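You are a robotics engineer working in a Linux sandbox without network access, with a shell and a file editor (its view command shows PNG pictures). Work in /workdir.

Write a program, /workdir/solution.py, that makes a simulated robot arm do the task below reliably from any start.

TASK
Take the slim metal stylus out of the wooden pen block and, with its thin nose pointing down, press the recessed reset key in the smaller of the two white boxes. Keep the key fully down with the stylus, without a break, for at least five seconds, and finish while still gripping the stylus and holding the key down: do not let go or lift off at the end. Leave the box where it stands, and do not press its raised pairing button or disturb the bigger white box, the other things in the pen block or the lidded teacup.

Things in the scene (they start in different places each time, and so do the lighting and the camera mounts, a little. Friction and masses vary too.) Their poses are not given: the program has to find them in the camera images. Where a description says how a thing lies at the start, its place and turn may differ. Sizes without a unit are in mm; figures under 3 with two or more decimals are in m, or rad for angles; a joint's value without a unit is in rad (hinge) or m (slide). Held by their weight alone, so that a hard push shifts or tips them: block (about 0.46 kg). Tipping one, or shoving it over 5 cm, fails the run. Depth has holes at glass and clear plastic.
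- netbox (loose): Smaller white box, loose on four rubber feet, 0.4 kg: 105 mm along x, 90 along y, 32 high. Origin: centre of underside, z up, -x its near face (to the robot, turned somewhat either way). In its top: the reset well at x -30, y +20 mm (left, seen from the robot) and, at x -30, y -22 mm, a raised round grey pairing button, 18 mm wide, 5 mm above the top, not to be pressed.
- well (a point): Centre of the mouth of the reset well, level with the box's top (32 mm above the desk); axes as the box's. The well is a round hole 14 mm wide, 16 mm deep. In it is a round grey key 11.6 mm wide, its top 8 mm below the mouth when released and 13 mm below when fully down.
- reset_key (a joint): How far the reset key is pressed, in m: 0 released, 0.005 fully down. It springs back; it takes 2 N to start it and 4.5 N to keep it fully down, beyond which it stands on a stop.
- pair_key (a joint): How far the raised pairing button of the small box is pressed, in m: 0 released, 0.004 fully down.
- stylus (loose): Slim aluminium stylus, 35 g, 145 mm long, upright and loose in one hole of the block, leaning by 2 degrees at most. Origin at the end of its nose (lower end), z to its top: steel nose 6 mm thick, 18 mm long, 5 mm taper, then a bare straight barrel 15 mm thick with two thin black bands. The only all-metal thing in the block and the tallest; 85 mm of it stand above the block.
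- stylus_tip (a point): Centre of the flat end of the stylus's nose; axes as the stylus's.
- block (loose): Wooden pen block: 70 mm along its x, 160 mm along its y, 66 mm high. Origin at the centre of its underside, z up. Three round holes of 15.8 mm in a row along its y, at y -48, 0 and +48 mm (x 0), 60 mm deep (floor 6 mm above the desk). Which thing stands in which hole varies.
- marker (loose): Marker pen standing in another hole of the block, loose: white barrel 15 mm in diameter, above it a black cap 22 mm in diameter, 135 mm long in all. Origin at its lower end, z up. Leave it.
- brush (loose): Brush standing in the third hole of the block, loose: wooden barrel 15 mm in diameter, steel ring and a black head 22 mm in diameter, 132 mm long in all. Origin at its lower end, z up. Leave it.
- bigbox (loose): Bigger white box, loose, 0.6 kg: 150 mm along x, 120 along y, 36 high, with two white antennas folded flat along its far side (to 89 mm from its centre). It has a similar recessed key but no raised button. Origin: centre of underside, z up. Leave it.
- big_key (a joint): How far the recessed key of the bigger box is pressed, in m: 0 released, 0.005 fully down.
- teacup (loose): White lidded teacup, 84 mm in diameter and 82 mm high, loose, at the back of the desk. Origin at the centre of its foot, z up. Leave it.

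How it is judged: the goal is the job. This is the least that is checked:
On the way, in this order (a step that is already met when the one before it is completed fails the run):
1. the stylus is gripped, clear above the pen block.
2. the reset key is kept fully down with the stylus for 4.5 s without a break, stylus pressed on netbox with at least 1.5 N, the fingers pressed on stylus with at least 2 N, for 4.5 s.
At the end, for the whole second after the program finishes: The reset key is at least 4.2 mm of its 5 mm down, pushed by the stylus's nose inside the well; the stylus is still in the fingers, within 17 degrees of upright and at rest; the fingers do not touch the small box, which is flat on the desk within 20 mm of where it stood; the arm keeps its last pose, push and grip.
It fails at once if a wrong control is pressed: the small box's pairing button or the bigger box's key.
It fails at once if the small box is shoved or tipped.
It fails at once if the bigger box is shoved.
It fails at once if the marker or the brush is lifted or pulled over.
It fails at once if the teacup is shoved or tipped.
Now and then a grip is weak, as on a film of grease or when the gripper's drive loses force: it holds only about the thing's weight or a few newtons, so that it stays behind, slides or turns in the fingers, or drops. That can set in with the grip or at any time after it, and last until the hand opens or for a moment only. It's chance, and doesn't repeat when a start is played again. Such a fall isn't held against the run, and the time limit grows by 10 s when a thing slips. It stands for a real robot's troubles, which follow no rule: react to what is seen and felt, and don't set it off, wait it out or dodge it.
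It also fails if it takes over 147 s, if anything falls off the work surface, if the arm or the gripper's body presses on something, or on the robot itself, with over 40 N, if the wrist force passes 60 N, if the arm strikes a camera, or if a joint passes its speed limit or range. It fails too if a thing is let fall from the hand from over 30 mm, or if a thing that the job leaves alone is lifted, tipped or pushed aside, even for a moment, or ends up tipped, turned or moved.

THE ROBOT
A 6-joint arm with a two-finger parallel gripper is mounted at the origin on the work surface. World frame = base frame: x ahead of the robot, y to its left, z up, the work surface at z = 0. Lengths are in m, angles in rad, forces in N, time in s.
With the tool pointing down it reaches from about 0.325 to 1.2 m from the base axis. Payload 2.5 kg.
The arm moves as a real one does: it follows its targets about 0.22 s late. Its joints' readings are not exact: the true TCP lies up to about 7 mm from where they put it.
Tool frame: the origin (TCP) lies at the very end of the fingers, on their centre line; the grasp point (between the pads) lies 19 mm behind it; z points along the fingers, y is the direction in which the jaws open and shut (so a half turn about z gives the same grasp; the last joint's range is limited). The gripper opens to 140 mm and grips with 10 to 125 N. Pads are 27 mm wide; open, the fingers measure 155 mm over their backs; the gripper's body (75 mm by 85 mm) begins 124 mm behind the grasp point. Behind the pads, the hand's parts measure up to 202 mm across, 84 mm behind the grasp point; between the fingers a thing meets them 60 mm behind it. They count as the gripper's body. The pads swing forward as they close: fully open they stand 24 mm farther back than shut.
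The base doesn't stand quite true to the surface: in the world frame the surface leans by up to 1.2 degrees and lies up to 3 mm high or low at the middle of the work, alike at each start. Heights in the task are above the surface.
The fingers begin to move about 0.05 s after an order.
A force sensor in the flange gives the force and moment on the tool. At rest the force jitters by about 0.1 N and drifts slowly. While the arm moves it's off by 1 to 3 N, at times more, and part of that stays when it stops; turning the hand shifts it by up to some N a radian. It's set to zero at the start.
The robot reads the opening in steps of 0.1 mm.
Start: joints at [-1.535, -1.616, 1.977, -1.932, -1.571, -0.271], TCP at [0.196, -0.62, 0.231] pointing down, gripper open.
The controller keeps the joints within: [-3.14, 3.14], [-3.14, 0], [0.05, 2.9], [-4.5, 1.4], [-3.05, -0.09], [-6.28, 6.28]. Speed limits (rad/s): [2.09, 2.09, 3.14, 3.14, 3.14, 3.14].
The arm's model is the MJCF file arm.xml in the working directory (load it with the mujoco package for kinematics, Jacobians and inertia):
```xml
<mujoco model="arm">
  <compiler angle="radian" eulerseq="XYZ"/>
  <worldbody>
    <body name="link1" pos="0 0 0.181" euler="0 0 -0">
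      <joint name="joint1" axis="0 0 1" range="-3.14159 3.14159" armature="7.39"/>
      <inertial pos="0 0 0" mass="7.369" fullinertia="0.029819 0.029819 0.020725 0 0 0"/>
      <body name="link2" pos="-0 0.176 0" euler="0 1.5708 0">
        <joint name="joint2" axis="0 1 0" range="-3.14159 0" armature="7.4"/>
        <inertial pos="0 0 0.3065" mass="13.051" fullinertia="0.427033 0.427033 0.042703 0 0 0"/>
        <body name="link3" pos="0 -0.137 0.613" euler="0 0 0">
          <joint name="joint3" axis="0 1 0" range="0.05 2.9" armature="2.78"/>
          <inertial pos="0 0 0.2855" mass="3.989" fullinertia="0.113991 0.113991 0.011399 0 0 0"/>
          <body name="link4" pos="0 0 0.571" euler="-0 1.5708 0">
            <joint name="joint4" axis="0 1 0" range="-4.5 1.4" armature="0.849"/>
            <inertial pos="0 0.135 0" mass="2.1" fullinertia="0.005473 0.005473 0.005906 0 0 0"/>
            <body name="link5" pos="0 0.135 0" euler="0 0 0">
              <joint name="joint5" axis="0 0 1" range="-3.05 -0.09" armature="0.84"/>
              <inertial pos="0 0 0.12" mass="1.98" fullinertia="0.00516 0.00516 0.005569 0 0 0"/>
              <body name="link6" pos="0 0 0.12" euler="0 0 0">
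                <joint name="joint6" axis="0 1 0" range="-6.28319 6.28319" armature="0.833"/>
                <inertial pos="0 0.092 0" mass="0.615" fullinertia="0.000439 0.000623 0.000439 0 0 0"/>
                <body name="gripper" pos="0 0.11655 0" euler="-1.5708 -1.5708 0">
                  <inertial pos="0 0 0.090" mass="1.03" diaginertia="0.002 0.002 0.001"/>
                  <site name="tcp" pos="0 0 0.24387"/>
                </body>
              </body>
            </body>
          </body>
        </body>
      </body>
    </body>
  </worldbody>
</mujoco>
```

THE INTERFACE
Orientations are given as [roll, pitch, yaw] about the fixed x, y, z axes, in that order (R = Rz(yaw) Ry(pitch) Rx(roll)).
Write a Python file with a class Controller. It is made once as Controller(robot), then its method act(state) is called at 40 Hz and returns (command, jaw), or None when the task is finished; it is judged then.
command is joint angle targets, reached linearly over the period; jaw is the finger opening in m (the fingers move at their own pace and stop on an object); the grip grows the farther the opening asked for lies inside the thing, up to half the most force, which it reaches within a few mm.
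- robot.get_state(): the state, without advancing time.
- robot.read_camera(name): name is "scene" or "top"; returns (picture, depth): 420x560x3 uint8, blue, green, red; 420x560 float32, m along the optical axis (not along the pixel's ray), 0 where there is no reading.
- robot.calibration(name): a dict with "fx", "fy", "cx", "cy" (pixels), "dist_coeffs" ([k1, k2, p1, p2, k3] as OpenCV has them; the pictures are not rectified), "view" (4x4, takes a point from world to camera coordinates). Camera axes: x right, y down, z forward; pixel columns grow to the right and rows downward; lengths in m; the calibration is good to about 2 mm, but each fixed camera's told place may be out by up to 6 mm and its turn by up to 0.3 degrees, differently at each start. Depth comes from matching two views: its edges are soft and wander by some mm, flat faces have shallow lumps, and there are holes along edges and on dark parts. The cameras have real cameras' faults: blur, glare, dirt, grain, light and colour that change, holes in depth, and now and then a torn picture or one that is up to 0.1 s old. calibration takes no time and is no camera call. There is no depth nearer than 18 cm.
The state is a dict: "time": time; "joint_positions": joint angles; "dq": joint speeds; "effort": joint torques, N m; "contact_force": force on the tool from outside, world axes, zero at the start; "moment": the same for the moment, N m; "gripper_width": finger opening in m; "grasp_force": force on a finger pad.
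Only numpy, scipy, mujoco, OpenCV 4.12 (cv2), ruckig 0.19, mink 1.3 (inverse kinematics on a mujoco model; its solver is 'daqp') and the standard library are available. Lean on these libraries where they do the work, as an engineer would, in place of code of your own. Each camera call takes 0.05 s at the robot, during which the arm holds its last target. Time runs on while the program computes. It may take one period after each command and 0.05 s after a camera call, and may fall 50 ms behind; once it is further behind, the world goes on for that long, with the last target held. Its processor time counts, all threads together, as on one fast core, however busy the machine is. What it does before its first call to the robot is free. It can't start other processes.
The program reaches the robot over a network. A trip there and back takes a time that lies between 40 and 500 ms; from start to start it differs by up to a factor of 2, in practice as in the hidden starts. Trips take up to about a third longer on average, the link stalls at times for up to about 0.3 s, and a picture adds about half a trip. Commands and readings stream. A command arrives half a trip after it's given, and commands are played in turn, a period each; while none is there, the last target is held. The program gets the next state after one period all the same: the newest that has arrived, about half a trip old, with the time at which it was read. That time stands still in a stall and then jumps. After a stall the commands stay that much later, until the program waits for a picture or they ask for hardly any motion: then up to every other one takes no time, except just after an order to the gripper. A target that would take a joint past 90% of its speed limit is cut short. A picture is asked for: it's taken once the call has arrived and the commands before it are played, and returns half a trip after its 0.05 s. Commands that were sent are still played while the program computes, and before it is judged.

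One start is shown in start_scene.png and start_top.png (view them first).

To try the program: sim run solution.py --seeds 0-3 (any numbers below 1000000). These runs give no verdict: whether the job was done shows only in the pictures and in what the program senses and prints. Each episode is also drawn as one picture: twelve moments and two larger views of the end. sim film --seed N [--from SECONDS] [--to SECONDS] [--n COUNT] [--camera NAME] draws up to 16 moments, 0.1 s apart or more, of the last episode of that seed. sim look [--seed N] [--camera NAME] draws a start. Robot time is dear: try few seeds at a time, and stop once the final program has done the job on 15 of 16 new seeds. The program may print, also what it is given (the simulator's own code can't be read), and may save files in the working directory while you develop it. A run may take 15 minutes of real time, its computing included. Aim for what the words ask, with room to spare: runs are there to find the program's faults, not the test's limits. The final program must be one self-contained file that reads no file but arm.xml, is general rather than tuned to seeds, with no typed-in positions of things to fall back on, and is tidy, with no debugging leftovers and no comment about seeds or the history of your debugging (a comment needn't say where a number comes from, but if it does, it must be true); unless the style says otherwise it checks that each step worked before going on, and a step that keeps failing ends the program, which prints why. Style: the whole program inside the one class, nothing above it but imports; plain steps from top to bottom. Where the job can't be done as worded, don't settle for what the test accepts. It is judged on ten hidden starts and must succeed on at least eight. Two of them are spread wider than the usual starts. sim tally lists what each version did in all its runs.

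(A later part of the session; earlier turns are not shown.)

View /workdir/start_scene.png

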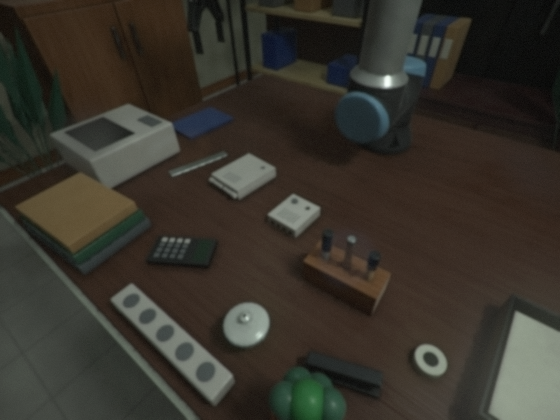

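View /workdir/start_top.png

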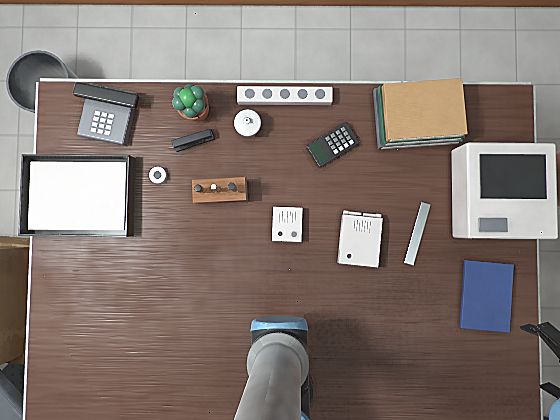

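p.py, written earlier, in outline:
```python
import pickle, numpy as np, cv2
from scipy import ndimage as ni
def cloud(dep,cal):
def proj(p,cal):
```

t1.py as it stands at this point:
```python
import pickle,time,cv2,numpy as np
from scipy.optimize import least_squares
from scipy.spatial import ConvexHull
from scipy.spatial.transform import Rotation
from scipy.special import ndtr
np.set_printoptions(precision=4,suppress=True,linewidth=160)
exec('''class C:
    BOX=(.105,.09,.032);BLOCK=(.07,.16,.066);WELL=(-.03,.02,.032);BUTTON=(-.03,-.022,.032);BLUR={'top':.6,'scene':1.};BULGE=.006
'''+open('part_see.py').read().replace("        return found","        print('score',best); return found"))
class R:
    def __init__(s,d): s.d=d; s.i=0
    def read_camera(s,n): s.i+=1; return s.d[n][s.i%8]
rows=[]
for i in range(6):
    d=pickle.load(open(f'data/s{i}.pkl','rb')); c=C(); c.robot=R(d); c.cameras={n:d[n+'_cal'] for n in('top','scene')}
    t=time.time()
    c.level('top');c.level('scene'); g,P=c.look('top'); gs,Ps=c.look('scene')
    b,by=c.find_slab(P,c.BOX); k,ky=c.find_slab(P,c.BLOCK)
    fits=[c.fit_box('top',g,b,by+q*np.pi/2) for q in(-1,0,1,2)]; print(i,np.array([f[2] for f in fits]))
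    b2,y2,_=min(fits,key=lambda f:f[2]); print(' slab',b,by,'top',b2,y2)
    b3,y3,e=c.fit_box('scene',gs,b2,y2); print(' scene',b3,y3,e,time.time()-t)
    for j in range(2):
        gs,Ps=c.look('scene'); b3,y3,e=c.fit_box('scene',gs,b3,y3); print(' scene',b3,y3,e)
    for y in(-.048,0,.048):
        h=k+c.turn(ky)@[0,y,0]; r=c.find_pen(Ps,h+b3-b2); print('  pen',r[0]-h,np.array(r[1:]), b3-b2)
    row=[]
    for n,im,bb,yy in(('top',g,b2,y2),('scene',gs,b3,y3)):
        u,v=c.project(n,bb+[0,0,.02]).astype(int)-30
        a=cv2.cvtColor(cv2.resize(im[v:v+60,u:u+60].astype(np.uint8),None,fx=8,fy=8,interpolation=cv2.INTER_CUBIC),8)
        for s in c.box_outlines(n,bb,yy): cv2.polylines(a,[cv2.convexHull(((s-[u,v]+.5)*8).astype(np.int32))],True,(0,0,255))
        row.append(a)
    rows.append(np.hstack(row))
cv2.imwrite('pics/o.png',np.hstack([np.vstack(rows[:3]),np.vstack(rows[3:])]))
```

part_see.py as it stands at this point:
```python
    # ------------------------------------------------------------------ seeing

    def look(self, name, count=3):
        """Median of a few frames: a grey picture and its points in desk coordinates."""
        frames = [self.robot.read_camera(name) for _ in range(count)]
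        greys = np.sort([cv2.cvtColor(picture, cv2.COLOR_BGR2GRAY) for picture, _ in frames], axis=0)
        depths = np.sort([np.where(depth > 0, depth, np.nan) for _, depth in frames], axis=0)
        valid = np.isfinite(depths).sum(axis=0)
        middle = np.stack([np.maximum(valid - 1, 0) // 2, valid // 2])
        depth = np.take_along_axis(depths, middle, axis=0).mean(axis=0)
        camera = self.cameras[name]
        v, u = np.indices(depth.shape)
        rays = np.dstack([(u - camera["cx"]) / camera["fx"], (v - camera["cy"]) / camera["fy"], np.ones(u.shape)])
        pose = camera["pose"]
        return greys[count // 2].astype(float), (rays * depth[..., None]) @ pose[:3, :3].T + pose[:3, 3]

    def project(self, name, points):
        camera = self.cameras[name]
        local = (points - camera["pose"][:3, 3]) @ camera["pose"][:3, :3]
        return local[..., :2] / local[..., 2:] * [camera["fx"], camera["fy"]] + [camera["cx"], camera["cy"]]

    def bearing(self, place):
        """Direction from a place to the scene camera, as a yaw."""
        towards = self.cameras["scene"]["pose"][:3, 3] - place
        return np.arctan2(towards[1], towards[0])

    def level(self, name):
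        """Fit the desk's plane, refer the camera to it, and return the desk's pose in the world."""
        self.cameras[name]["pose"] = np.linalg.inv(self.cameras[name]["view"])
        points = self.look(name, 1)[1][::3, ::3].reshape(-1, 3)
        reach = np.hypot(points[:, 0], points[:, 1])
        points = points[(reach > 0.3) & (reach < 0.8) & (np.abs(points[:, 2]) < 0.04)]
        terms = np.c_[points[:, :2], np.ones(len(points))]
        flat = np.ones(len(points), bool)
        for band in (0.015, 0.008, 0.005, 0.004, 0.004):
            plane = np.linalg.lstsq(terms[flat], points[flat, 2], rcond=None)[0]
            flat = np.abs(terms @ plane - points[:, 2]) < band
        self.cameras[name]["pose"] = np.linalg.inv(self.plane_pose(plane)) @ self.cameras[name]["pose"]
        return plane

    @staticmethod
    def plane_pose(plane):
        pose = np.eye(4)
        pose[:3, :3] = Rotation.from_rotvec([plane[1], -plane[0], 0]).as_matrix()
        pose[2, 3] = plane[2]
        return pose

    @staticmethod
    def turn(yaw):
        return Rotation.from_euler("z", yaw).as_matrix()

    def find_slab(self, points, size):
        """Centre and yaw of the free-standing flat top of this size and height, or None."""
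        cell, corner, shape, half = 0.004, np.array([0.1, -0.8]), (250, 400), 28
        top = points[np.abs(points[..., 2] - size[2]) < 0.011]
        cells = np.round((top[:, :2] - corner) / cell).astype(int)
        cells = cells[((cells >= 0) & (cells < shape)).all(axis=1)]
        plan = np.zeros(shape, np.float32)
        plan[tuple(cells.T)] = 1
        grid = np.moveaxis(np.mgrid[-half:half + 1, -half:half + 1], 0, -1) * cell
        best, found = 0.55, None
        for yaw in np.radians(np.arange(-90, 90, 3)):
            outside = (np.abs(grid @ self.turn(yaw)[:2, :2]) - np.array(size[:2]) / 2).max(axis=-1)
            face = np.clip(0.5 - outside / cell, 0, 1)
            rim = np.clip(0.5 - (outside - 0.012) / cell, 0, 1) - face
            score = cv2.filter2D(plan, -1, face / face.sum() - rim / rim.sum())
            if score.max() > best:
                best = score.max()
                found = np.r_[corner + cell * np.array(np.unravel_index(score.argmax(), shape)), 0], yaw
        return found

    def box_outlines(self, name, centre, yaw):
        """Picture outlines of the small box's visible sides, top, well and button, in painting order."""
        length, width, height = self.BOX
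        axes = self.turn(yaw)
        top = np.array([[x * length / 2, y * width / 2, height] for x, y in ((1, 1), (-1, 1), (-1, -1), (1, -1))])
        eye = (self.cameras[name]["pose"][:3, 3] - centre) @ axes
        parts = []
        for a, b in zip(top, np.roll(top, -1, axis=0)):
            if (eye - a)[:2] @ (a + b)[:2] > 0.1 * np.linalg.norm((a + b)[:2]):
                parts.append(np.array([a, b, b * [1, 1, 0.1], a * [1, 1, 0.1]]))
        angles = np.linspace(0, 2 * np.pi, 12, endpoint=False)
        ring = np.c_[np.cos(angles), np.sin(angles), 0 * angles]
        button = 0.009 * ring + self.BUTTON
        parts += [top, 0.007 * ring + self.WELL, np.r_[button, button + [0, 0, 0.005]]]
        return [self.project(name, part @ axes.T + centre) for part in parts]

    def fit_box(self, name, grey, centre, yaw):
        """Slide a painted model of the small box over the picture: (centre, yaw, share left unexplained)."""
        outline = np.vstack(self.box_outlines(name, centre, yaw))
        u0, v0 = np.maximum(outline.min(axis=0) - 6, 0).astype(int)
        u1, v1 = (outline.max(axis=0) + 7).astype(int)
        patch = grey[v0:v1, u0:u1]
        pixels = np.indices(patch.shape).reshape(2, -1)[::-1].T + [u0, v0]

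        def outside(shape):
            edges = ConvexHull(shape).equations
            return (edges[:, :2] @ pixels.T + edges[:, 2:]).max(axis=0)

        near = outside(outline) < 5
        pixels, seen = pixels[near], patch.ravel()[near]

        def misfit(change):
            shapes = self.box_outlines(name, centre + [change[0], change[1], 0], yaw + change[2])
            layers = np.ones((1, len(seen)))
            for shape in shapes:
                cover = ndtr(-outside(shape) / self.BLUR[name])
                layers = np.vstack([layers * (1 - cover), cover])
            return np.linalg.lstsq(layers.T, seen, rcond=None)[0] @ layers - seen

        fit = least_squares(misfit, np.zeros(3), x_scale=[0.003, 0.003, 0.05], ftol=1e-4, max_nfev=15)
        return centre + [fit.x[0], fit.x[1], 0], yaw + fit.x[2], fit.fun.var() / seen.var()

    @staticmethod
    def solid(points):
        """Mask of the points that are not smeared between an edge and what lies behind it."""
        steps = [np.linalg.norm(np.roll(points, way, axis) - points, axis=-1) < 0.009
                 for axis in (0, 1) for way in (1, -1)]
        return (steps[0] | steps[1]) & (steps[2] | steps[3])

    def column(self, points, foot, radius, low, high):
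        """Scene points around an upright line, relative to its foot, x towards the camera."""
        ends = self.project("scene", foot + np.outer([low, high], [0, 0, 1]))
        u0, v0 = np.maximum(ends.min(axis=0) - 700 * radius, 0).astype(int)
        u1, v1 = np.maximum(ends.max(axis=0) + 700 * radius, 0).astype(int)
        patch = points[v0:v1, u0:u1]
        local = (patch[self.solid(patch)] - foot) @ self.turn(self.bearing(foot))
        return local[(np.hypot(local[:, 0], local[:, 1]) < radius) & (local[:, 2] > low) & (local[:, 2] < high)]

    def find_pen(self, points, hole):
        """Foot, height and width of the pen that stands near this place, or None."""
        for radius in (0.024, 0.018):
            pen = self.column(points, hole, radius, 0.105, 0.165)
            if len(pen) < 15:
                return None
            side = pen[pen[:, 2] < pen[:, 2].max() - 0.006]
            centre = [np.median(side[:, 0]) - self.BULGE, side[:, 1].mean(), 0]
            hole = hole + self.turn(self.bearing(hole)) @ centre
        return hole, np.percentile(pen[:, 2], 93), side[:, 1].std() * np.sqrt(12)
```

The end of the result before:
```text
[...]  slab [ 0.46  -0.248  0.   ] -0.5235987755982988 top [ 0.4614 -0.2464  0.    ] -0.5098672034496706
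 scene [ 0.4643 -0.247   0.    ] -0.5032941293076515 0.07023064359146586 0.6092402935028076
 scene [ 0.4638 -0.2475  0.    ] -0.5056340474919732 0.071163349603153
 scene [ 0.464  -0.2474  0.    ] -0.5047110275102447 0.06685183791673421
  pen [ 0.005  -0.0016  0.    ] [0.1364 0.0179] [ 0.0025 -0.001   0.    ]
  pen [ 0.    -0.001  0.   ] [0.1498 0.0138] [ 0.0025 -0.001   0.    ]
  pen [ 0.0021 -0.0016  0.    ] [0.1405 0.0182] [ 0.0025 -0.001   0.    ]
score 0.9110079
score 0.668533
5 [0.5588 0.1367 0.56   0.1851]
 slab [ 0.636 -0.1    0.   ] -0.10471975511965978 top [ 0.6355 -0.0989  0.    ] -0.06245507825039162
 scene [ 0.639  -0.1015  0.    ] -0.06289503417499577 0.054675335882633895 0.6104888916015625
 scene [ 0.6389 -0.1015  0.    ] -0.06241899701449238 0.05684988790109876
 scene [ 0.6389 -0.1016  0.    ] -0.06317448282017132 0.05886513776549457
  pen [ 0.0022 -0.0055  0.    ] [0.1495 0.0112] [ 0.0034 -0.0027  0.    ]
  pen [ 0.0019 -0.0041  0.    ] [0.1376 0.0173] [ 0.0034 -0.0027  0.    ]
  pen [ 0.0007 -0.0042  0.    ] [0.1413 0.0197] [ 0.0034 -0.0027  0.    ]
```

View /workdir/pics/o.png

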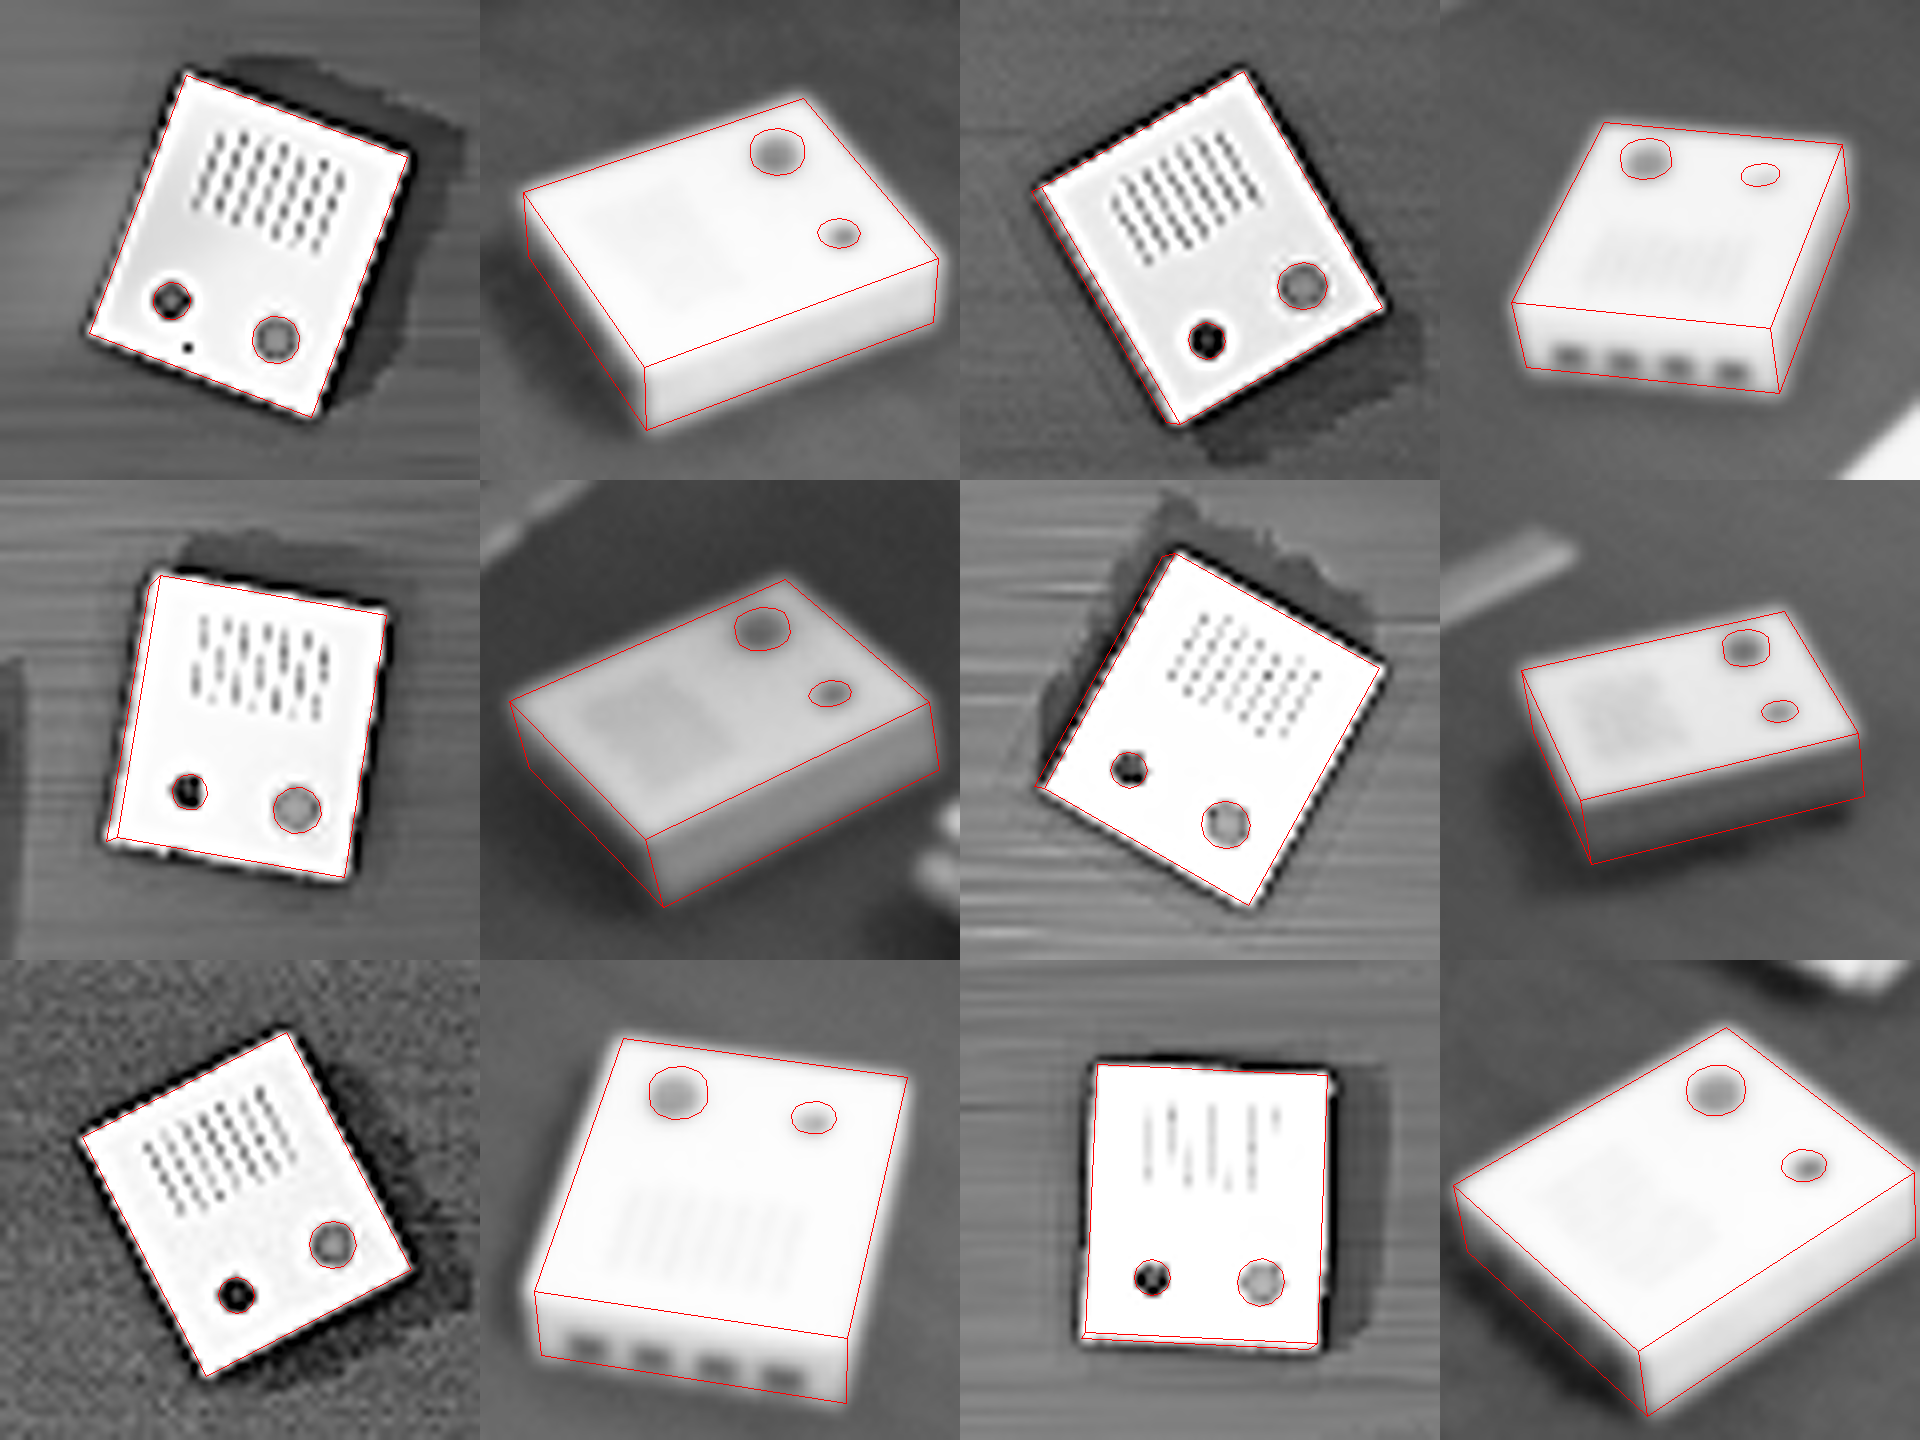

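```bash
cd /workdir; python - <<'E'
s=open('part_see.py').read()
s=s.replace("return greys[count // 2].astype(float), (rays","return (greys[count // 2] / 255) ** 2.6, (rays")
s=s.replace("def find_slab(self, points, size):","def find_slab(self, points, size, ceiling):").replace("top = points[np.abs(points[..., 2] - size[2]) < 0.011]","top = points[(points[..., 2] > size[2] - 0.011) & (points[..., 2] < ceiling)]")
open('part_see.py','w').write(s)
t=open('t1.py').read().replace("c.BOX);","c.BOX,.043);").replace("c.BLOCK)\n","c.BLOCK,.16)\n"); open('t1.py','w').write(t)
E
python t1.py | grep -v pen
cat > h.py <<'E'
import cv2, mink, mujoco, pickle
import numpy as np
from ruckig import InputParameter, Ruckig, Trajectory
from scipy.optimize import least_squares
from scipy.spatial import ConvexHull
from scipy.spatial.transform import Rotation
from scipy.special import ndtr
np.set_printoptions(precision=4,suppress=True,linewidth=160)
class Controller:
    DT=.025
    BOX=(.105,.09,.032);BLOCK=(.07,.16,.066);WELL=(-.03,.02,.032);BUTTON=(-.03,-.022,.032);BLUR={'top':.6,'scene':1.};BULGE=.006
    def __init__(self, robot):
        self.robot=robot
        self.model=mujoco.MjModel.from_xml_path('arm.xml')
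        self.ik=mink.Configuration(self.model); self.fk=mink.Configuration(self.model)
        self.task=mink.FrameTask('tcp','site',1.0,0.5)
        self.state=robot.get_state()
        self.cameras={n:robot.calibration(n) for n in('top','scene')}
        self.ik.update(self.state['joint_positions']); self.desk=np.eye(4)
        self.pos,self.rot=self.measured()
        self.jaw=.14; self.steps=self.run(); self.log=[]; self.pics=[]
    def act(self,s):
        self.state=s; self.log.append((s,self.pos.copy(),self.measured()[0],self.jaw))
        r=next(self.steps,None)
        if r is None: pickle.dump((self.cameras,self.pics,self.log),open('data/e2_%d.pkl'%int(abs(self.cameras['top']['view'][0][3])*1e7),'wb'))
        return r
    def measured(self):
        self.fk.update(self.state['joint_positions'])
        T=np.linalg.inv(self.desk)@self.fk.get_transform_frame_to_world('tcp','site').as_matrix()
        return T[:3,3],T[:3,:3]
    def command(self,pos,rot):
        self.pos,self.rot=pos,rot
        T=np.eye(4);T[:3,:3]=rot;T[:3,3]=pos
        self.task.set_target(mink.SE3.from_matrix(self.desk@T))
        for _ in range(2):
            self.ik.integrate_inplace(mink.solve_ik(self.ik,[self.task],self.DT,'daqp',damping=1e-8),self.DT)
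        return self.ik.q,self.jaw
    def wait(self,t):
        for _ in range(round(t/self.DT)): yield self.ik.q,self.jaw
    def move(self,pos,rot=None,speed=.35):
        p0,r0=self.pos,self.rot; rot=r0 if rot is None else rot
        turn=Rotation.from_matrix(rot@r0.T).as_rotvec()
        span=max(np.linalg.norm(pos-p0)/speed,np.linalg.norm(turn)/1.,1e-3)
        i=InputParameter(1); i.target_position=[1.]; i.max_velocity=[1/span]; i.max_acceleration=[2.5/span]; i.max_jerk=[12/span]
        tr=Trajectory(1); Ruckig(1).calculate(i,tr)
        for t in np.arange(self.DT,tr.duration+self.DT,self.DT):
            s=tr.at_time(min(t,tr.duration))[0][0]
            yield self.command(p0+s*(pos-p0),Rotation.from_rotvec(s*turn).as_matrix()@r0)
    def down(self,a):
        y=-np.array([np.cos(a),np.sin(a),0]); z=np.array([0,0,-1.]); return np.c_[np.cross(y,z),y,z]
    def F(self,n=8): return np.mean([l[0]['contact_force'] for l in self.log[-n:]],0)
    def snap(self,tag,n=3):
        g,P=self.look('scene',n); self.pics.append((tag,self.pos,self.rot,g.astype('f'),P.astype('f'))); return g,P
    def run(self):
        Z=np.array([0,0,1.])
        self.desk=self.plane_pose((self.level('top')+self.level('scene'))/2*[1,1,1]); 
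        self.desk[2,3]-=(self.desk@[.5,0,0,1])[2]
        self.pos,self.rot=self.measured()
        g,P=self.look('top'); gs,Ps=self.snap('start')
        b,by=self.find_slab(P,self.BOX,.043); k,ky=self.find_slab(P,self.BLOCK,.16)
        b2,y2,_=min([self.fit_box('top',g,b,by+q*np.pi) for q in(0,1)],key=lambda f:f[2])
        b3,y3,e=self.fit_box('scene',gs,b2,y2); b3,y3,e=self.fit_box('scene',gs,b3,y2)
        well=b3+self.turn(y3)@self.WELL; self.cameras['well']=well
        foot=max([self.find_pen(Ps,k+self.turn(ky)@[0,y,0]+b3-b2) for y in(-.048,0,.048)],key=lambda p:p[1])[0]
        self.jaw=0
        yield from self.move(np.array([.4,-.4,.3]))
        yield from self.move(foot+[0,0,.3],self.down(self.bearing(foot)))
        yield from self.move(foot+[0,0,.19]); yield from self.wait(1)
        gs,Ps=self.snap('hover')
        pad=self.column(Ps,self.pos,.035,-.02,.04); zz=np.percentile(pad[:,2],2); pad=pad[(pad[:,2]>zz+.003)&(pad[:,2]<zz+.025)]
        off=self.turn(self.bearing(foot))@[np.median(pad[:,0])-.0075,pad[:,1].mean(),zz]
        f2=self.find_pen(Ps,foot); print('off',off,f2,foot); foot=(foot+f2[0])/2
        self.jaw=.045
        yield from self.move(foot+[0,0,.19]-off,self.down(ky)); yield from self.wait(.4)
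        yield from self.move(foot+[0,0,.111]-off,speed=.06); self.jaw=.028; yield from self.wait(1.2)
        f0=self.F()
        for j in np.arange(.028,.006,-.0002):
            self.jaw=j; yield self.ik.q,j
        yield from self.wait(1); print('grip',self.state['time'],self.state['gripper_width'],self.state['grasp_force'],(self.F()-f0)@self.rot)
        yield from self.move(self.pos+[0,0,.075],speed=.03)
        yield from self.move(self.pos+[0,0,.1],speed=.15); yield from self.wait(1); print('lift',(self.F()-f0)@self.rot)
        self.snap('lift')
        L=.105
        tgt=well-off+[0,0,L]
        yield from self.move(np.r_[tgt[:2],self.pos[2]],self.down(self.bearing(well)),.2)
        for h in(.06,.03,.008):
            yield from self.move(tgt+[0,0,h],speed=.1); yield from self.wait(1)
            gs,Ps=self.snap('w%g'%h)
            c=self.column(Ps,well+[0,0,h],.02,.03,.09)
            e=np.array([np.median(c[:,0])-self.BULGE,np.polyfit(c[:,2],c[:,1],1)[1],0]); print(h,len(c),e,c[:,1].mean(),np.polyfit(c[:,2],c[:,0],1))
            if h==.06: tgt=tgt-self.turn(self.bearing(well))@e
        yield from self.wait(.5); f0=self.F()
        while self.pos[2]>tgt[2]-.02 and (self.F(3)-f0)[2]<1.5: yield self.command(self.pos-Z*.002*self.DT,self.rot)
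        zt=self.measured()[0][2]; print('touch',self.state['time'],zt-tgt[2])
        yield from self.move(np.r_[self.pos[:2],zt+.003]); yield from self.wait(1)
        if zt-tgt[2]>-.004: return
        c=self.pos.copy(); B=self.turn(self.bearing(well))
        for ax in(0,1):
            r=[]
            for s in(1,-1):
                f0=self.F(); d=B[:,ax]*s
                while (self.pos-c)@d<.01 and -(self.F(3)-f0)@d<1.0: yield self.command(self.pos+d*.0015*self.DT,self.rot)
                r.append((self.measured()[0]-c)@B[:,ax])
                yield from self.move(c); yield from self.wait(1.2)
            print('walls',ax,np.array(r),np.mean(r)); c=c+B[:,ax]*np.mean(r); yield from self.move(c); yield from self.wait(1.2)
        f0=self.F()
        while self.pos[2]>tgt[2]-.025 and (self.F(3)-f0)[2]<7: yield self.command(self.pos-Z*.001*self.DT,self.rot)
        yield from self.wait(6); print('end',self.F()-f0,self.pos[2]-tgt[2]); self.snap('end')
E
cat h.py part_see.py > e2.py; sim run e2.py --seeds 0-2
```

```text
score 0.88674945
score 0.8350403
0 [0.6468 0.1747 0.6326 0.2397]
 slab [ 0.524 -0.048  0.   ] -0.4188790204786391 top [ 0.5246 -0.0454  0.    ] -0.36437160754934306
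 scene [ 0.5138 -0.0507  0.    ] -0.3687338412613846 0.03091343239212962 0.6330325603485107
 scene [ 0.5132 -0.0512  0.    ] -0.36731188582684293 0.03892086270236545
 scene [ 0.5139 -0.0508  0.    ] -0.3691980192958388 0.03204906437837482
score 0.8751592
score 0.8404587
1 [0.5463 0.1297 0.5466 0.1908]
 slab [ 0.584 -0.236  0.   ] -0.15707963267948966 top [ 0.5809 -0.2347  0.    ] -0.19679697987265565
 scene [ 0.5869 -0.2402  0.    ] -0.18839813411527537 0.07035312409171508 0.627103328704834
 scene [ 0.5868 -0.2403  0.    ] -0.18878191269297645 0.03660878158966031
 scene [ 0.5868 -0.2403  0.    ] -0.18854438923475889 0.039857965843304255
score 0.89036185
score 0.81674296
2 [0.6109 0.137  0.6131 0.207 ]
 slab [0.624 0.008 0.   ] 0.5235987755982988 top [0.6229 0.0067 0.    ] 0.4961609834190164
 scene [0.6141 0.0093 0.    ] 0.5032308733624781 0.061073866375113674 0.6108832359313965
 scene [0.6137 0.009  0.    ] 0.5032783691865518 0.0704482761273444
 scene [0.6137 0.009  0.    ] 0.5036279850219338 0.07252365513932593
score 0.8749479
score 0.85554653
3 [0.618  0.1585 0.618  0.2307]
 slab [ 0.548 -0.236  0.   ] 0.5759586531581288 top [ 0.548  -0.2373  0.    ] 0.5436669406155494
 scene [ 0.5487 -0.2348  0.    ] 0.5528415861963817 0.0803667263566189 0.6199865341186523
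 scene [ 0.5487 -0.2348  0.    ] 0.55289525514464 0.08019558089802378
 scene [ 0.5487 -0.2346  0.    ] 0.5531562854870178 0.07919433972433658
score 0.84914035
score 0.82971853
4 [0.5881 0.1145 0.5846 0.1772]
 slab [ 0.46  -0.248  0.   ] -0.5235987755982988 top [ 0.4613 -0.2468  0.    ] -0.5117403721402065
 scene [ 0.4646 -0.2471  0.    ] -0.5040844911420327 0.020269622198345605 0.6225714683532715
 scene [ 0.4641 -0.2476  0.    ] -0.5072050549869314 0.026567503641301494
 scene [ 0.4643 -0.2474  0.    ] -0.50628428705866 0.02482793882222443
score 0.9110079
score 0.8227512
5 [0.5207 0.0745 0.5109 0.1276]
 slab [ 0.636 -0.1    0.   ] -0.10471975511965978 top [ 0.6358 -0.0992  0.    ] -0.06298056434147709
 scene [ 0.639  -0.1009  0.    ] -0.059058162917852396 0.024791197702476796 0.6604282855987549
 scene [ 0.639  -0.1009  0.    ] -0.05825293560285516 0.02487335248954103
 scene [ 0.639  -0.1011  0.    ] -0.05899460116187593 0.02539899955265366
seed 0: ran (101.93 s, 0.61 s of it while the program computed)
  peaks (forces smoothed over 0.04 s; joint_speed as a share of its limit): {'wrist_N': 14.48, 'joint_speed': 0.39}
  printed:
    off [-0.0068 -0.0029 -0.0043] (array([0.4879, 0.2209, 0.    ]), np.float64(0.15027900785459197), np.float64(0.0125841473383345)) [0.4883 0.2205 0.    ]
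    grip 24.5 0.012495000000000001 60.75507184184971 [ 0.0695  0.5451 -2.2933]
    lift [-0.6936  0.7801  0.8933]
    0.06 88 [ 0.0003 -0.001   0.    ] -0.0032153122970821958 [0.0583 0.0025]
    0.03 88 [-0.0003  0.0029  0.    ] -0.0012420103846849213 [-0.0498  0.0081]
    0.008 86 [-0.0003  0.0037  0.    ] 0.0002550882584827259 [-0.0209  0.0064]
    touch 57.525 -0.007580392583868195
    walls 0 [ 0.0054 -0.0023] 0.0015642565142423932
    walls 1 [ 0.0029 -0.0059] -0.0015186990673722615
    end [-2.7874  0.9023 14.1399] -0.014055392583867149
seed 1: ran (99.72 s, 0.59 s of it while the program computed)
  peaks (forces smoothed over 0.04 s; joint_speed as a share of its limit): {'wrist_N': 12.48, 'joint_speed': 0.37}
  printed:
    off [ 0.0006 -0.0015 -0.0021] (array([0.4896, 0.1863, 0.    ]), np.float64(0.15048932561483383), np.float64(0.013984913850872058)) [0.4899 0.186  0.    ]
    grip 23.1833 0.0126 60.735734518684694 [-0.1799 -0.0582 -2.1473]
    lift [-0.3384  0.2316  1.5319]
    0.06 107 [ 0.0029 -0.0017  0.    ] -0.0021166981813390334 [-0.0109  0.0084]
    0.03 99 [ 0.0004 -0.0003  0.    ] -4.442443070709998e-05 [0.0133 0.0053]
    0.008 79 [-0.0007  0.0003  0.    ] 6.385602283840132e-05 [0.0513 0.0015]
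    touch 56.3583 -0.005699374626700782
    walls 0 [ 0.002  -0.0046] -0.0013349502716632372
    walls 1 [ 0.0021 -0.0063] -0.0020643976329434684
    end [-1.6118  1.6007 13.0438] -0.011899374626699766
seed 2: stopped at 37.27 s: the program stopped with an error, or used up its computing time (37.27 s, 0.62 s of it while the program computed)
  peaks (forces smoothed over 0.04 s; joint_speed as a share of its limit): {'wrist_N': 1.28, 'joint_speed': 0.36}
  printed:
    numpy/_core/fromnumeric.py:3860: RuntimeWarning: Mean of empty slice.
      return _methods._mean(a, axis=axis, dtype=dtype,
    numpy/_core/_methods.py:144: RuntimeWarning: invalid value encountered in scalar divide
      ret = ret.dtype.type(ret / rcount)
    Traceback (most recent call last):
      File "/workdir/e2.py", line 24, in act
        r=next(self.steps,None)
      File "/workdir/e2.py", line 90, in run
        e=np.array([np.median(c[:,0])-self.BULGE,np.polyfit(c[:,2],c[:,1],1)[1],0]); print(h,len(c),e,c[:,1].mean(),np.polyfit(c[:,2],c[:,0],1))
                                                 ~~~~~~~~~~^^^^^^^^^^^^^^^^^
    TypeError: expected non-empty vector for x
    off [-0.0043  0.0024 -0.0046] (array([0.5285, 0.3429, 0.    ]), np.float64(0.150218090168822), np.float64(0.012889500142809549)) [0.5288 0.3425 0.    ]
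    grip 22.4333 0.014910000000000001 1.5869729407131672 [-0.0341 -0.5834  0.4437]
    lift [ 0.3361 -0.2526  1.2024]
seed 0 drawn, picture: /workdir/pics/film_11_0.png
seed 1 drawn, picture: /workdir/pics/film_11_1.png
seed 2 drawn, picture: /workdir/pics/film_11_2.png
3 run
```

View /workdir/pics/film_11_2.png

```bash
cd /workdir; python -c "import matplotlib" ; cat > v3.py <<'E'
from p import *
import glob
rows=[]
for f in sorted(glob.glob('data/e2_*')):
    cam,pics,log=pickle.load(open(f,'rb')); C=dict(cam['scene']); C['view']=np.linalg.inv(C['pose']); cols=[]
    print(f)
    for tag,p,R,g,P in pics[2:]:
        u,v=proj(p-[0,0,.07],C).astype(int); e=C['pose'][:3,3]-p; e[2]=0; e/=np.linalg.norm(e); z=(P-p)@e
        zc=cv2.applyColorMap(np.nan_to_num(np.clip((z+.06)/.12*255,0,255)).astype(np.uint8),cv2.COLORMAP_TURBO); zc[np.isnan(z)]=0
        im=cv2.cvtColor((255*g**(1/2.6)).astype(np.uint8),8)
        cols+=[cv2.resize(a[v-35:v+35,u-18:u+18],None,fx=5,fy=5,interpolation=cv2.INTER_NEAREST) for a in (im,zc)]
    while len(cols)<10: cols.append(0*cols[0])
    rows.append(np.hstack(cols))
    if '173638' in f: L=[l for l in log if 22<l[0]['time']<29][::6]+log[-430:-180:6]
    elif '296939' in f: L=[l for l in log if 20<l[0]['time']][::10]
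    else: L=[]
    for s,p,m,j in L: print(s['time'],round(p[2],4),round(m[2],4),round(j,4),round(s['gripper_width'],4),round(s['grasp_force'],2),s['contact_force'].round(1))
cv2.imwrite('pics/o.png',np.vstack(rows))
E
python v3.py
```

View /workdir/pics/o.png

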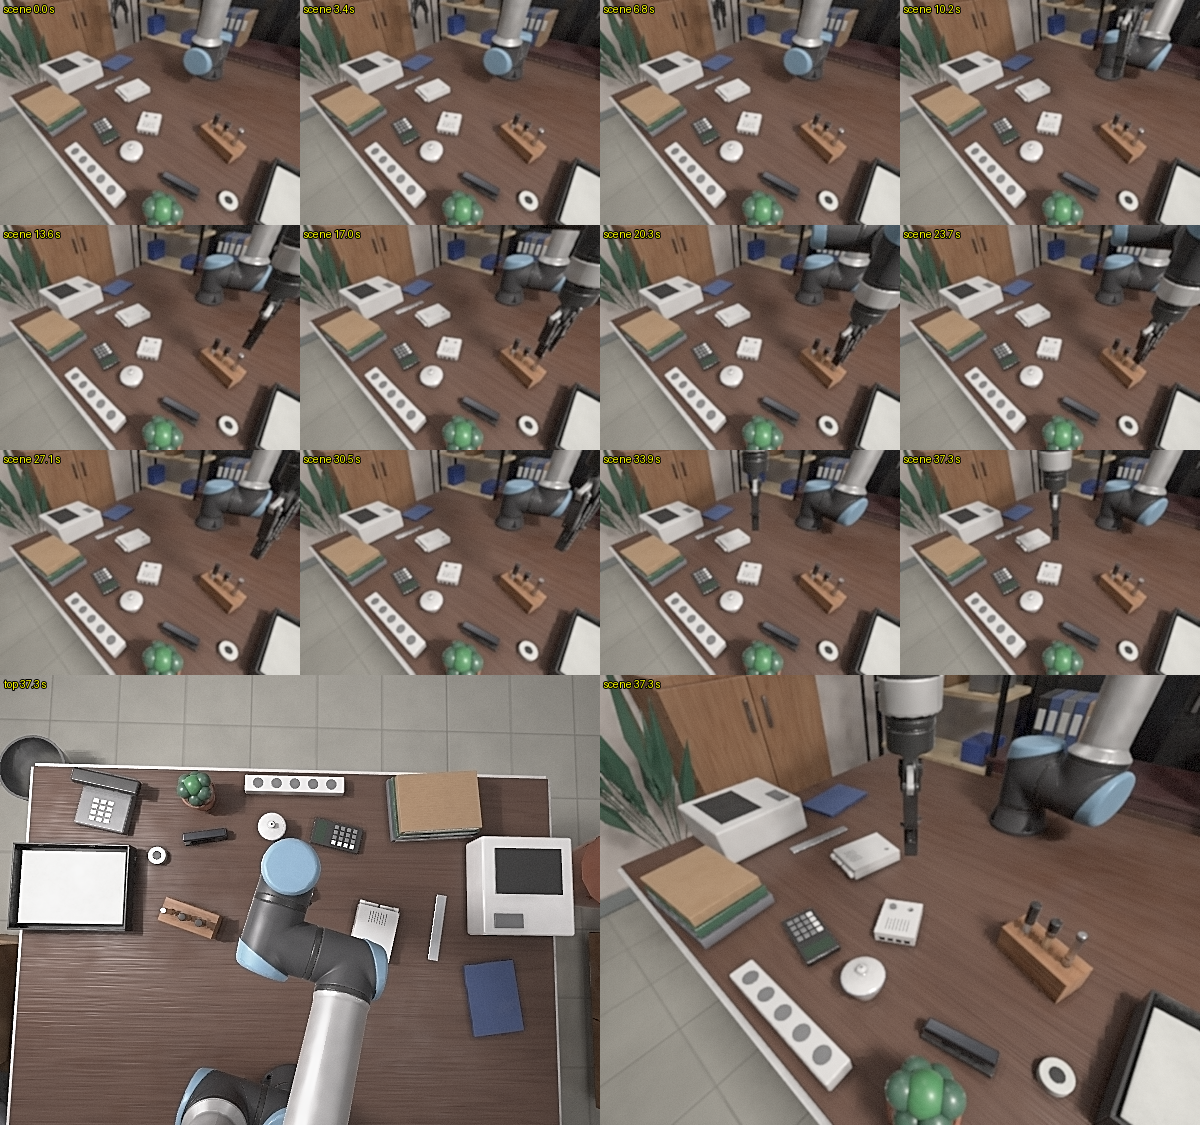

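```text
data/e2_173638.pkl
22.0167 0.1153 0.1153 0.0178 0.0231 0.0 [ 5.6 -3.1 -0.2]
22.15 0.1153 0.1153 0.0166 0.0225 0.0 [ 5.2 -2.9 -0.3]
22.3333 0.1153 0.1153 0.0154 0.021 0.0 [ 5.5 -2.9 -0.1]
22.475 0.1153 0.1153 0.0142 0.0198 0.0 [ 6.  -3.  -0.2]
22.625 0.1153 0.1153 0.013 0.0188 0.0 [ 5.7 -3.2 -0.1]
22.675 0.1153 0.1153 0.0118 0.0187 0.0 [ 5.5 -3.5 -0.3]
22.7917 0.1153 0.1153 0.0106 0.0177 0.0 [ 5.5 -3.  -0.3]
22.975 0.1153 0.1153 0.0094 0.0163 0.0 [ 5.7 -2.7 -0.1]
23.2417 0.1153 0.1153 0.0082 0.0145 9.97 [ 5.4 -3.3  0.3]
23.3417 0.1153 0.1153 0.007 0.0141 19.81 [ 5.6 -3.   0.5]
23.5083 0.1153 0.1154 0.0062 0.0133 36.13 [ 5.3 -3.   1.4]
23.6583 0.1153 0.1154 0.0062 0.0128 52.45 [ 5.1 -3.   1.9]
23.8083 0.1153 0.1155 0.0062 0.0125 60.75 [ 4.8 -3.1  2.3]
23.9583 0.1153 0.1155 0.0062 0.0125 60.75 [ 5.3 -2.9  2.3]
24.0583 0.1153 0.1155 0.0062 0.0125 60.75 [ 4.9 -3.2  2.1]
24.3 0.1153 0.1155 0.0062 0.0125 60.76 [ 5.1 -3.3  2.2]
24.45 0.1153 0.1155 0.0062 0.0125 60.75 [ 5.2 -3.2  2. ]
24.6 0.1154 0.1155 0.0062 0.0125 60.76 [ 5.1 -3.1  2.2]
24.7 0.1162 0.1155 0.0062 0.0125 60.76 [ 4.9 -3.1  1.9]
24.8417 0.1187 0.1155 0.0062 0.0125 60.76 [ 5.3 -3.   2.5]
25.05 0.1227 0.1155 0.0062 0.0125 60.76 [ 5.2 -3.2  2.2]
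25.1917 0.1272 0.1155 0.0062 0.0125 60.75 [ 5.1 -3.   2. ]
25.3333 0.1317 0.1156 0.0062 0.0125 60.75 [ 5.4 -3.  -1. ]
25.4833 0.1362 0.1166 0.0062 0.0125 60.77 [ 5.4 -3.  -0.5]
25.5583 0.1407 0.1174 0.0062 0.0125 60.77 [ 5.1 -3.  -1.1]
25.7083 0.1452 0.1201 0.0062 0.0125 60.77 [ 4.7 -3.  -0.8]
25.7833 0.1497 0.1219 0.0062 0.0125 60.78 [ 5.2 -2.6 -0.6]
26.1 0.1542 0.1306 0.0062 0.0125 60.78 [ 5.2 -3.2 -0.5]
26.1417 0.1587 0.1318 0.0062 0.0125 60.78 [ 5.5 -3.4 -1.9]
26.2917 0.1632 0.1356 0.0062 0.0125 60.78 [ 5.  -2.8 -1.9]
26.525 0.1677 0.1406 0.0062 0.0125 60.78 [ 4.9 -2.5 -1.4]
26.675 0.1722 0.1448 0.0062 0.0125 60.78 [ 4.8 -2.7 -1.5]
26.75 0.1767 0.147 0.0062 0.0125 60.78 [ 5.3 -3.5 -1.5]
26.9 0.1812 0.1514 0.0062 0.0125 60.78 [ 4.6 -3.3 -1.4]
27.1 0.1855 0.1574 0.0062 0.0125 60.78 [ 5.9 -2.8 -1.5]
27.2583 0.1886 0.1622 0.0062 0.0125 60.78 [ 5.6 -2.6 -1.7]
27.4333 0.1901 0.1674 0.0062 0.0125 60.78 [ 5.4 -2.9 -0.6]
27.575 0.1903 0.1712 0.0062 0.0125 60.78 [ 4.8 -2.5 -1. ]
27.725 0.1909 0.1755 0.0062 0.0125 60.78 [ 4.7 -3.  -1.5]
27.8167 0.1964 0.1782 0.0062 0.0125 60.78 [ 5.  -2.9 -1.2]
28.0417 0.2103 0.1846 0.0062 0.0125 60.78 [ 5.3 -3.  -0.6]
28.1917 0.2309 0.1877 0.0062 0.0125 60.78 [ 4.8 -3.1 -1.2]
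28.3417 0.2534 0.1894 0.0062 0.0125 60.78 [ 5.1 -2.7 -0.9]
28.4167 0.2732 0.1899 0.0062 0.0125 60.78 [ 4.9 -2.7 -0.9]
28.4167 0.2856 0.1899 0.0062 0.0125 60.78 [ 4.9 -2.7 -0.9]
28.7083 0.29 0.1982 0.0062 0.0125 60.78 [ 5.2 -2.4 -1.8]
28.9333 0.2903 0.2183 0.0062 0.0125 60.78 [ 5.5 -3.1 -0.2]
86.9167 0.132 0.133 0.0062 0.0125 61.23 [-4.1  0.2  2.1]
87.0667 0.1318 0.1329 0.0062 0.0125 61.24 [-3.9  0.3  2.1]
87.2833 0.1317 0.1326 0.0062 0.0125 61.25 [-3.9  0.5  2. ]
87.4333 0.1315 0.1325 0.0062 0.0125 61.25 [-4.4  0.3  1.8]
87.6083 0.1314 0.1324 0.0062 0.0125 61.26 [-4.1  0.3  2. ]
87.7583 0.1312 0.1322 0.0062 0.0125 61.27 [-4.1  0.6  2.2]
87.9083 0.1311 0.132 0.0062 0.0125 61.28 [-4.1  0.   2.2]
88.0583 0.1309 0.1319 0.0062 0.0125 61.29 [-4.1  0.2  2.4]
88.2083 0.1308 0.1317 0.0062 0.0125 61.29 [-3.9  0.3  2.7]
88.3667 0.1306 0.1315 0.0062 0.0125 61.3 [-4.1  0.3  2.6]
88.5167 0.1305 0.1314 0.0062 0.0125 61.31 [-4.1  0.5  2.7]
88.6667 0.1303 0.1312 0.0062 0.0125 61.32 [-4.1  0.5  2.5]
88.75 0.1302 0.1311 0.0062 0.0125 61.32 [-4.1  0.7  2.6]
88.95 0.13 0.1309 0.0062 0.0125 61.33 [-4.4  0.6  2.8]
89.0917 0.1299 0.1308 0.0062 0.0125 61.34 [-4.5  0.1  3. ]
89.1917 0.1297 0.1307 0.0062 0.0125 61.34 [-4.3  0.7  3.3]
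89.4 0.1296 0.1305 0.0062 0.0125 61.35 [-4.1  0.6  3.1]
89.5583 0.1294 0.1304 0.0062 0.0125 61.36 [-4.1  0.5  3.1]
89.7 0.1293 0.1302 0.0062 0.0125 61.37 [-3.9  0.5  3.3]
89.8167 0.1291 0.1301 0.0062 0.0125 61.37 [-4.1  0.8  3.3]
89.9167 0.129 0.13 0.0062 0.0125 61.38 [-4.5  0.8  3.3]
90.0667 0.1288 0.1299 0.0062 0.0125 61.39 [-4.4  0.6  3. ]
90.2833 0.1287 0.1296 0.0062 0.0125 61.4 [-4.3  0.8  3.6]
90.45 0.1285 0.1295 0.0062 0.0125 61.41 [-4.3  0.5  3.6]
90.5917 0.1284 0.1293 0.0062 0.0125 61.41 [-4.4  0.8  3.6]
90.75 0.1282 0.1292 0.0062 0.0125 61.42 [-4.7  0.4  3.4]
90.9 0.1281 0.1291 0.0062 0.0125 61.42 [-4.9  0.6  3.8]
90.9917 0.1279 0.129 0.0062 0.0125 61.43 [-4.5  0.4  3.9]
91.2 0.1278 0.1288 0.0062 0.0125 61.44 [-4.7  0.5  3.9]
91.325 0.1276 0.1287 0.0062 0.0125 61.45 [-4.8  0.5  4. ]
91.4417 0.1275 0.1286 0.0062 0.0125 61.54 [-4.7  0.6  4.8]
91.5917 0.1273 0.1285 0.0062 0.0125 61.66 [-4.9  0.7  6.3]
91.7583 0.1272 0.1284 0.0062 0.0125 61.83 [-5.2  0.8  7.8]
91.9083 0.1272 0.1284 0.0062 0.0125 61.96 [-5.3  0.6  9.2]
92.0917 0.1272 0.1283 0.0062 0.0125 62.14 [-6.2  0.8 10.9]
92.1333 0.1272 0.1283 0.0062 0.0125 62.17 [-5.8  0.7 11.4]
92.3667 0.1272 0.1282 0.0062 0.0125 62.34 [-6.4  1.1 12.9]
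92.4083 0.1272 0.1282 0.0062 0.0125 62.37 [-6.2  1.2 13.3]
92.6667 0.1272 0.1281 0.0062 0.0125 62.42 [-6.3  1.  13.8]
92.7917 0.1272 0.1281 0.0062 0.0125 62.43 [-6.5  1.1 14. ]
93.0 0.1272 0.1281 0.0062 0.0125 62.43 [-6.2  1.5 14.1]
93.1583 0.1272 0.1281 0.0062 0.0125 62.43 [-6.4  1.2 14.1]
data/e2_46560.pkl
Traceback (most recent call last):
  File "<string>", line 1, in <module>
    import matplotlib
ModuleNotFoundError: No module named 'matplotlib'
```

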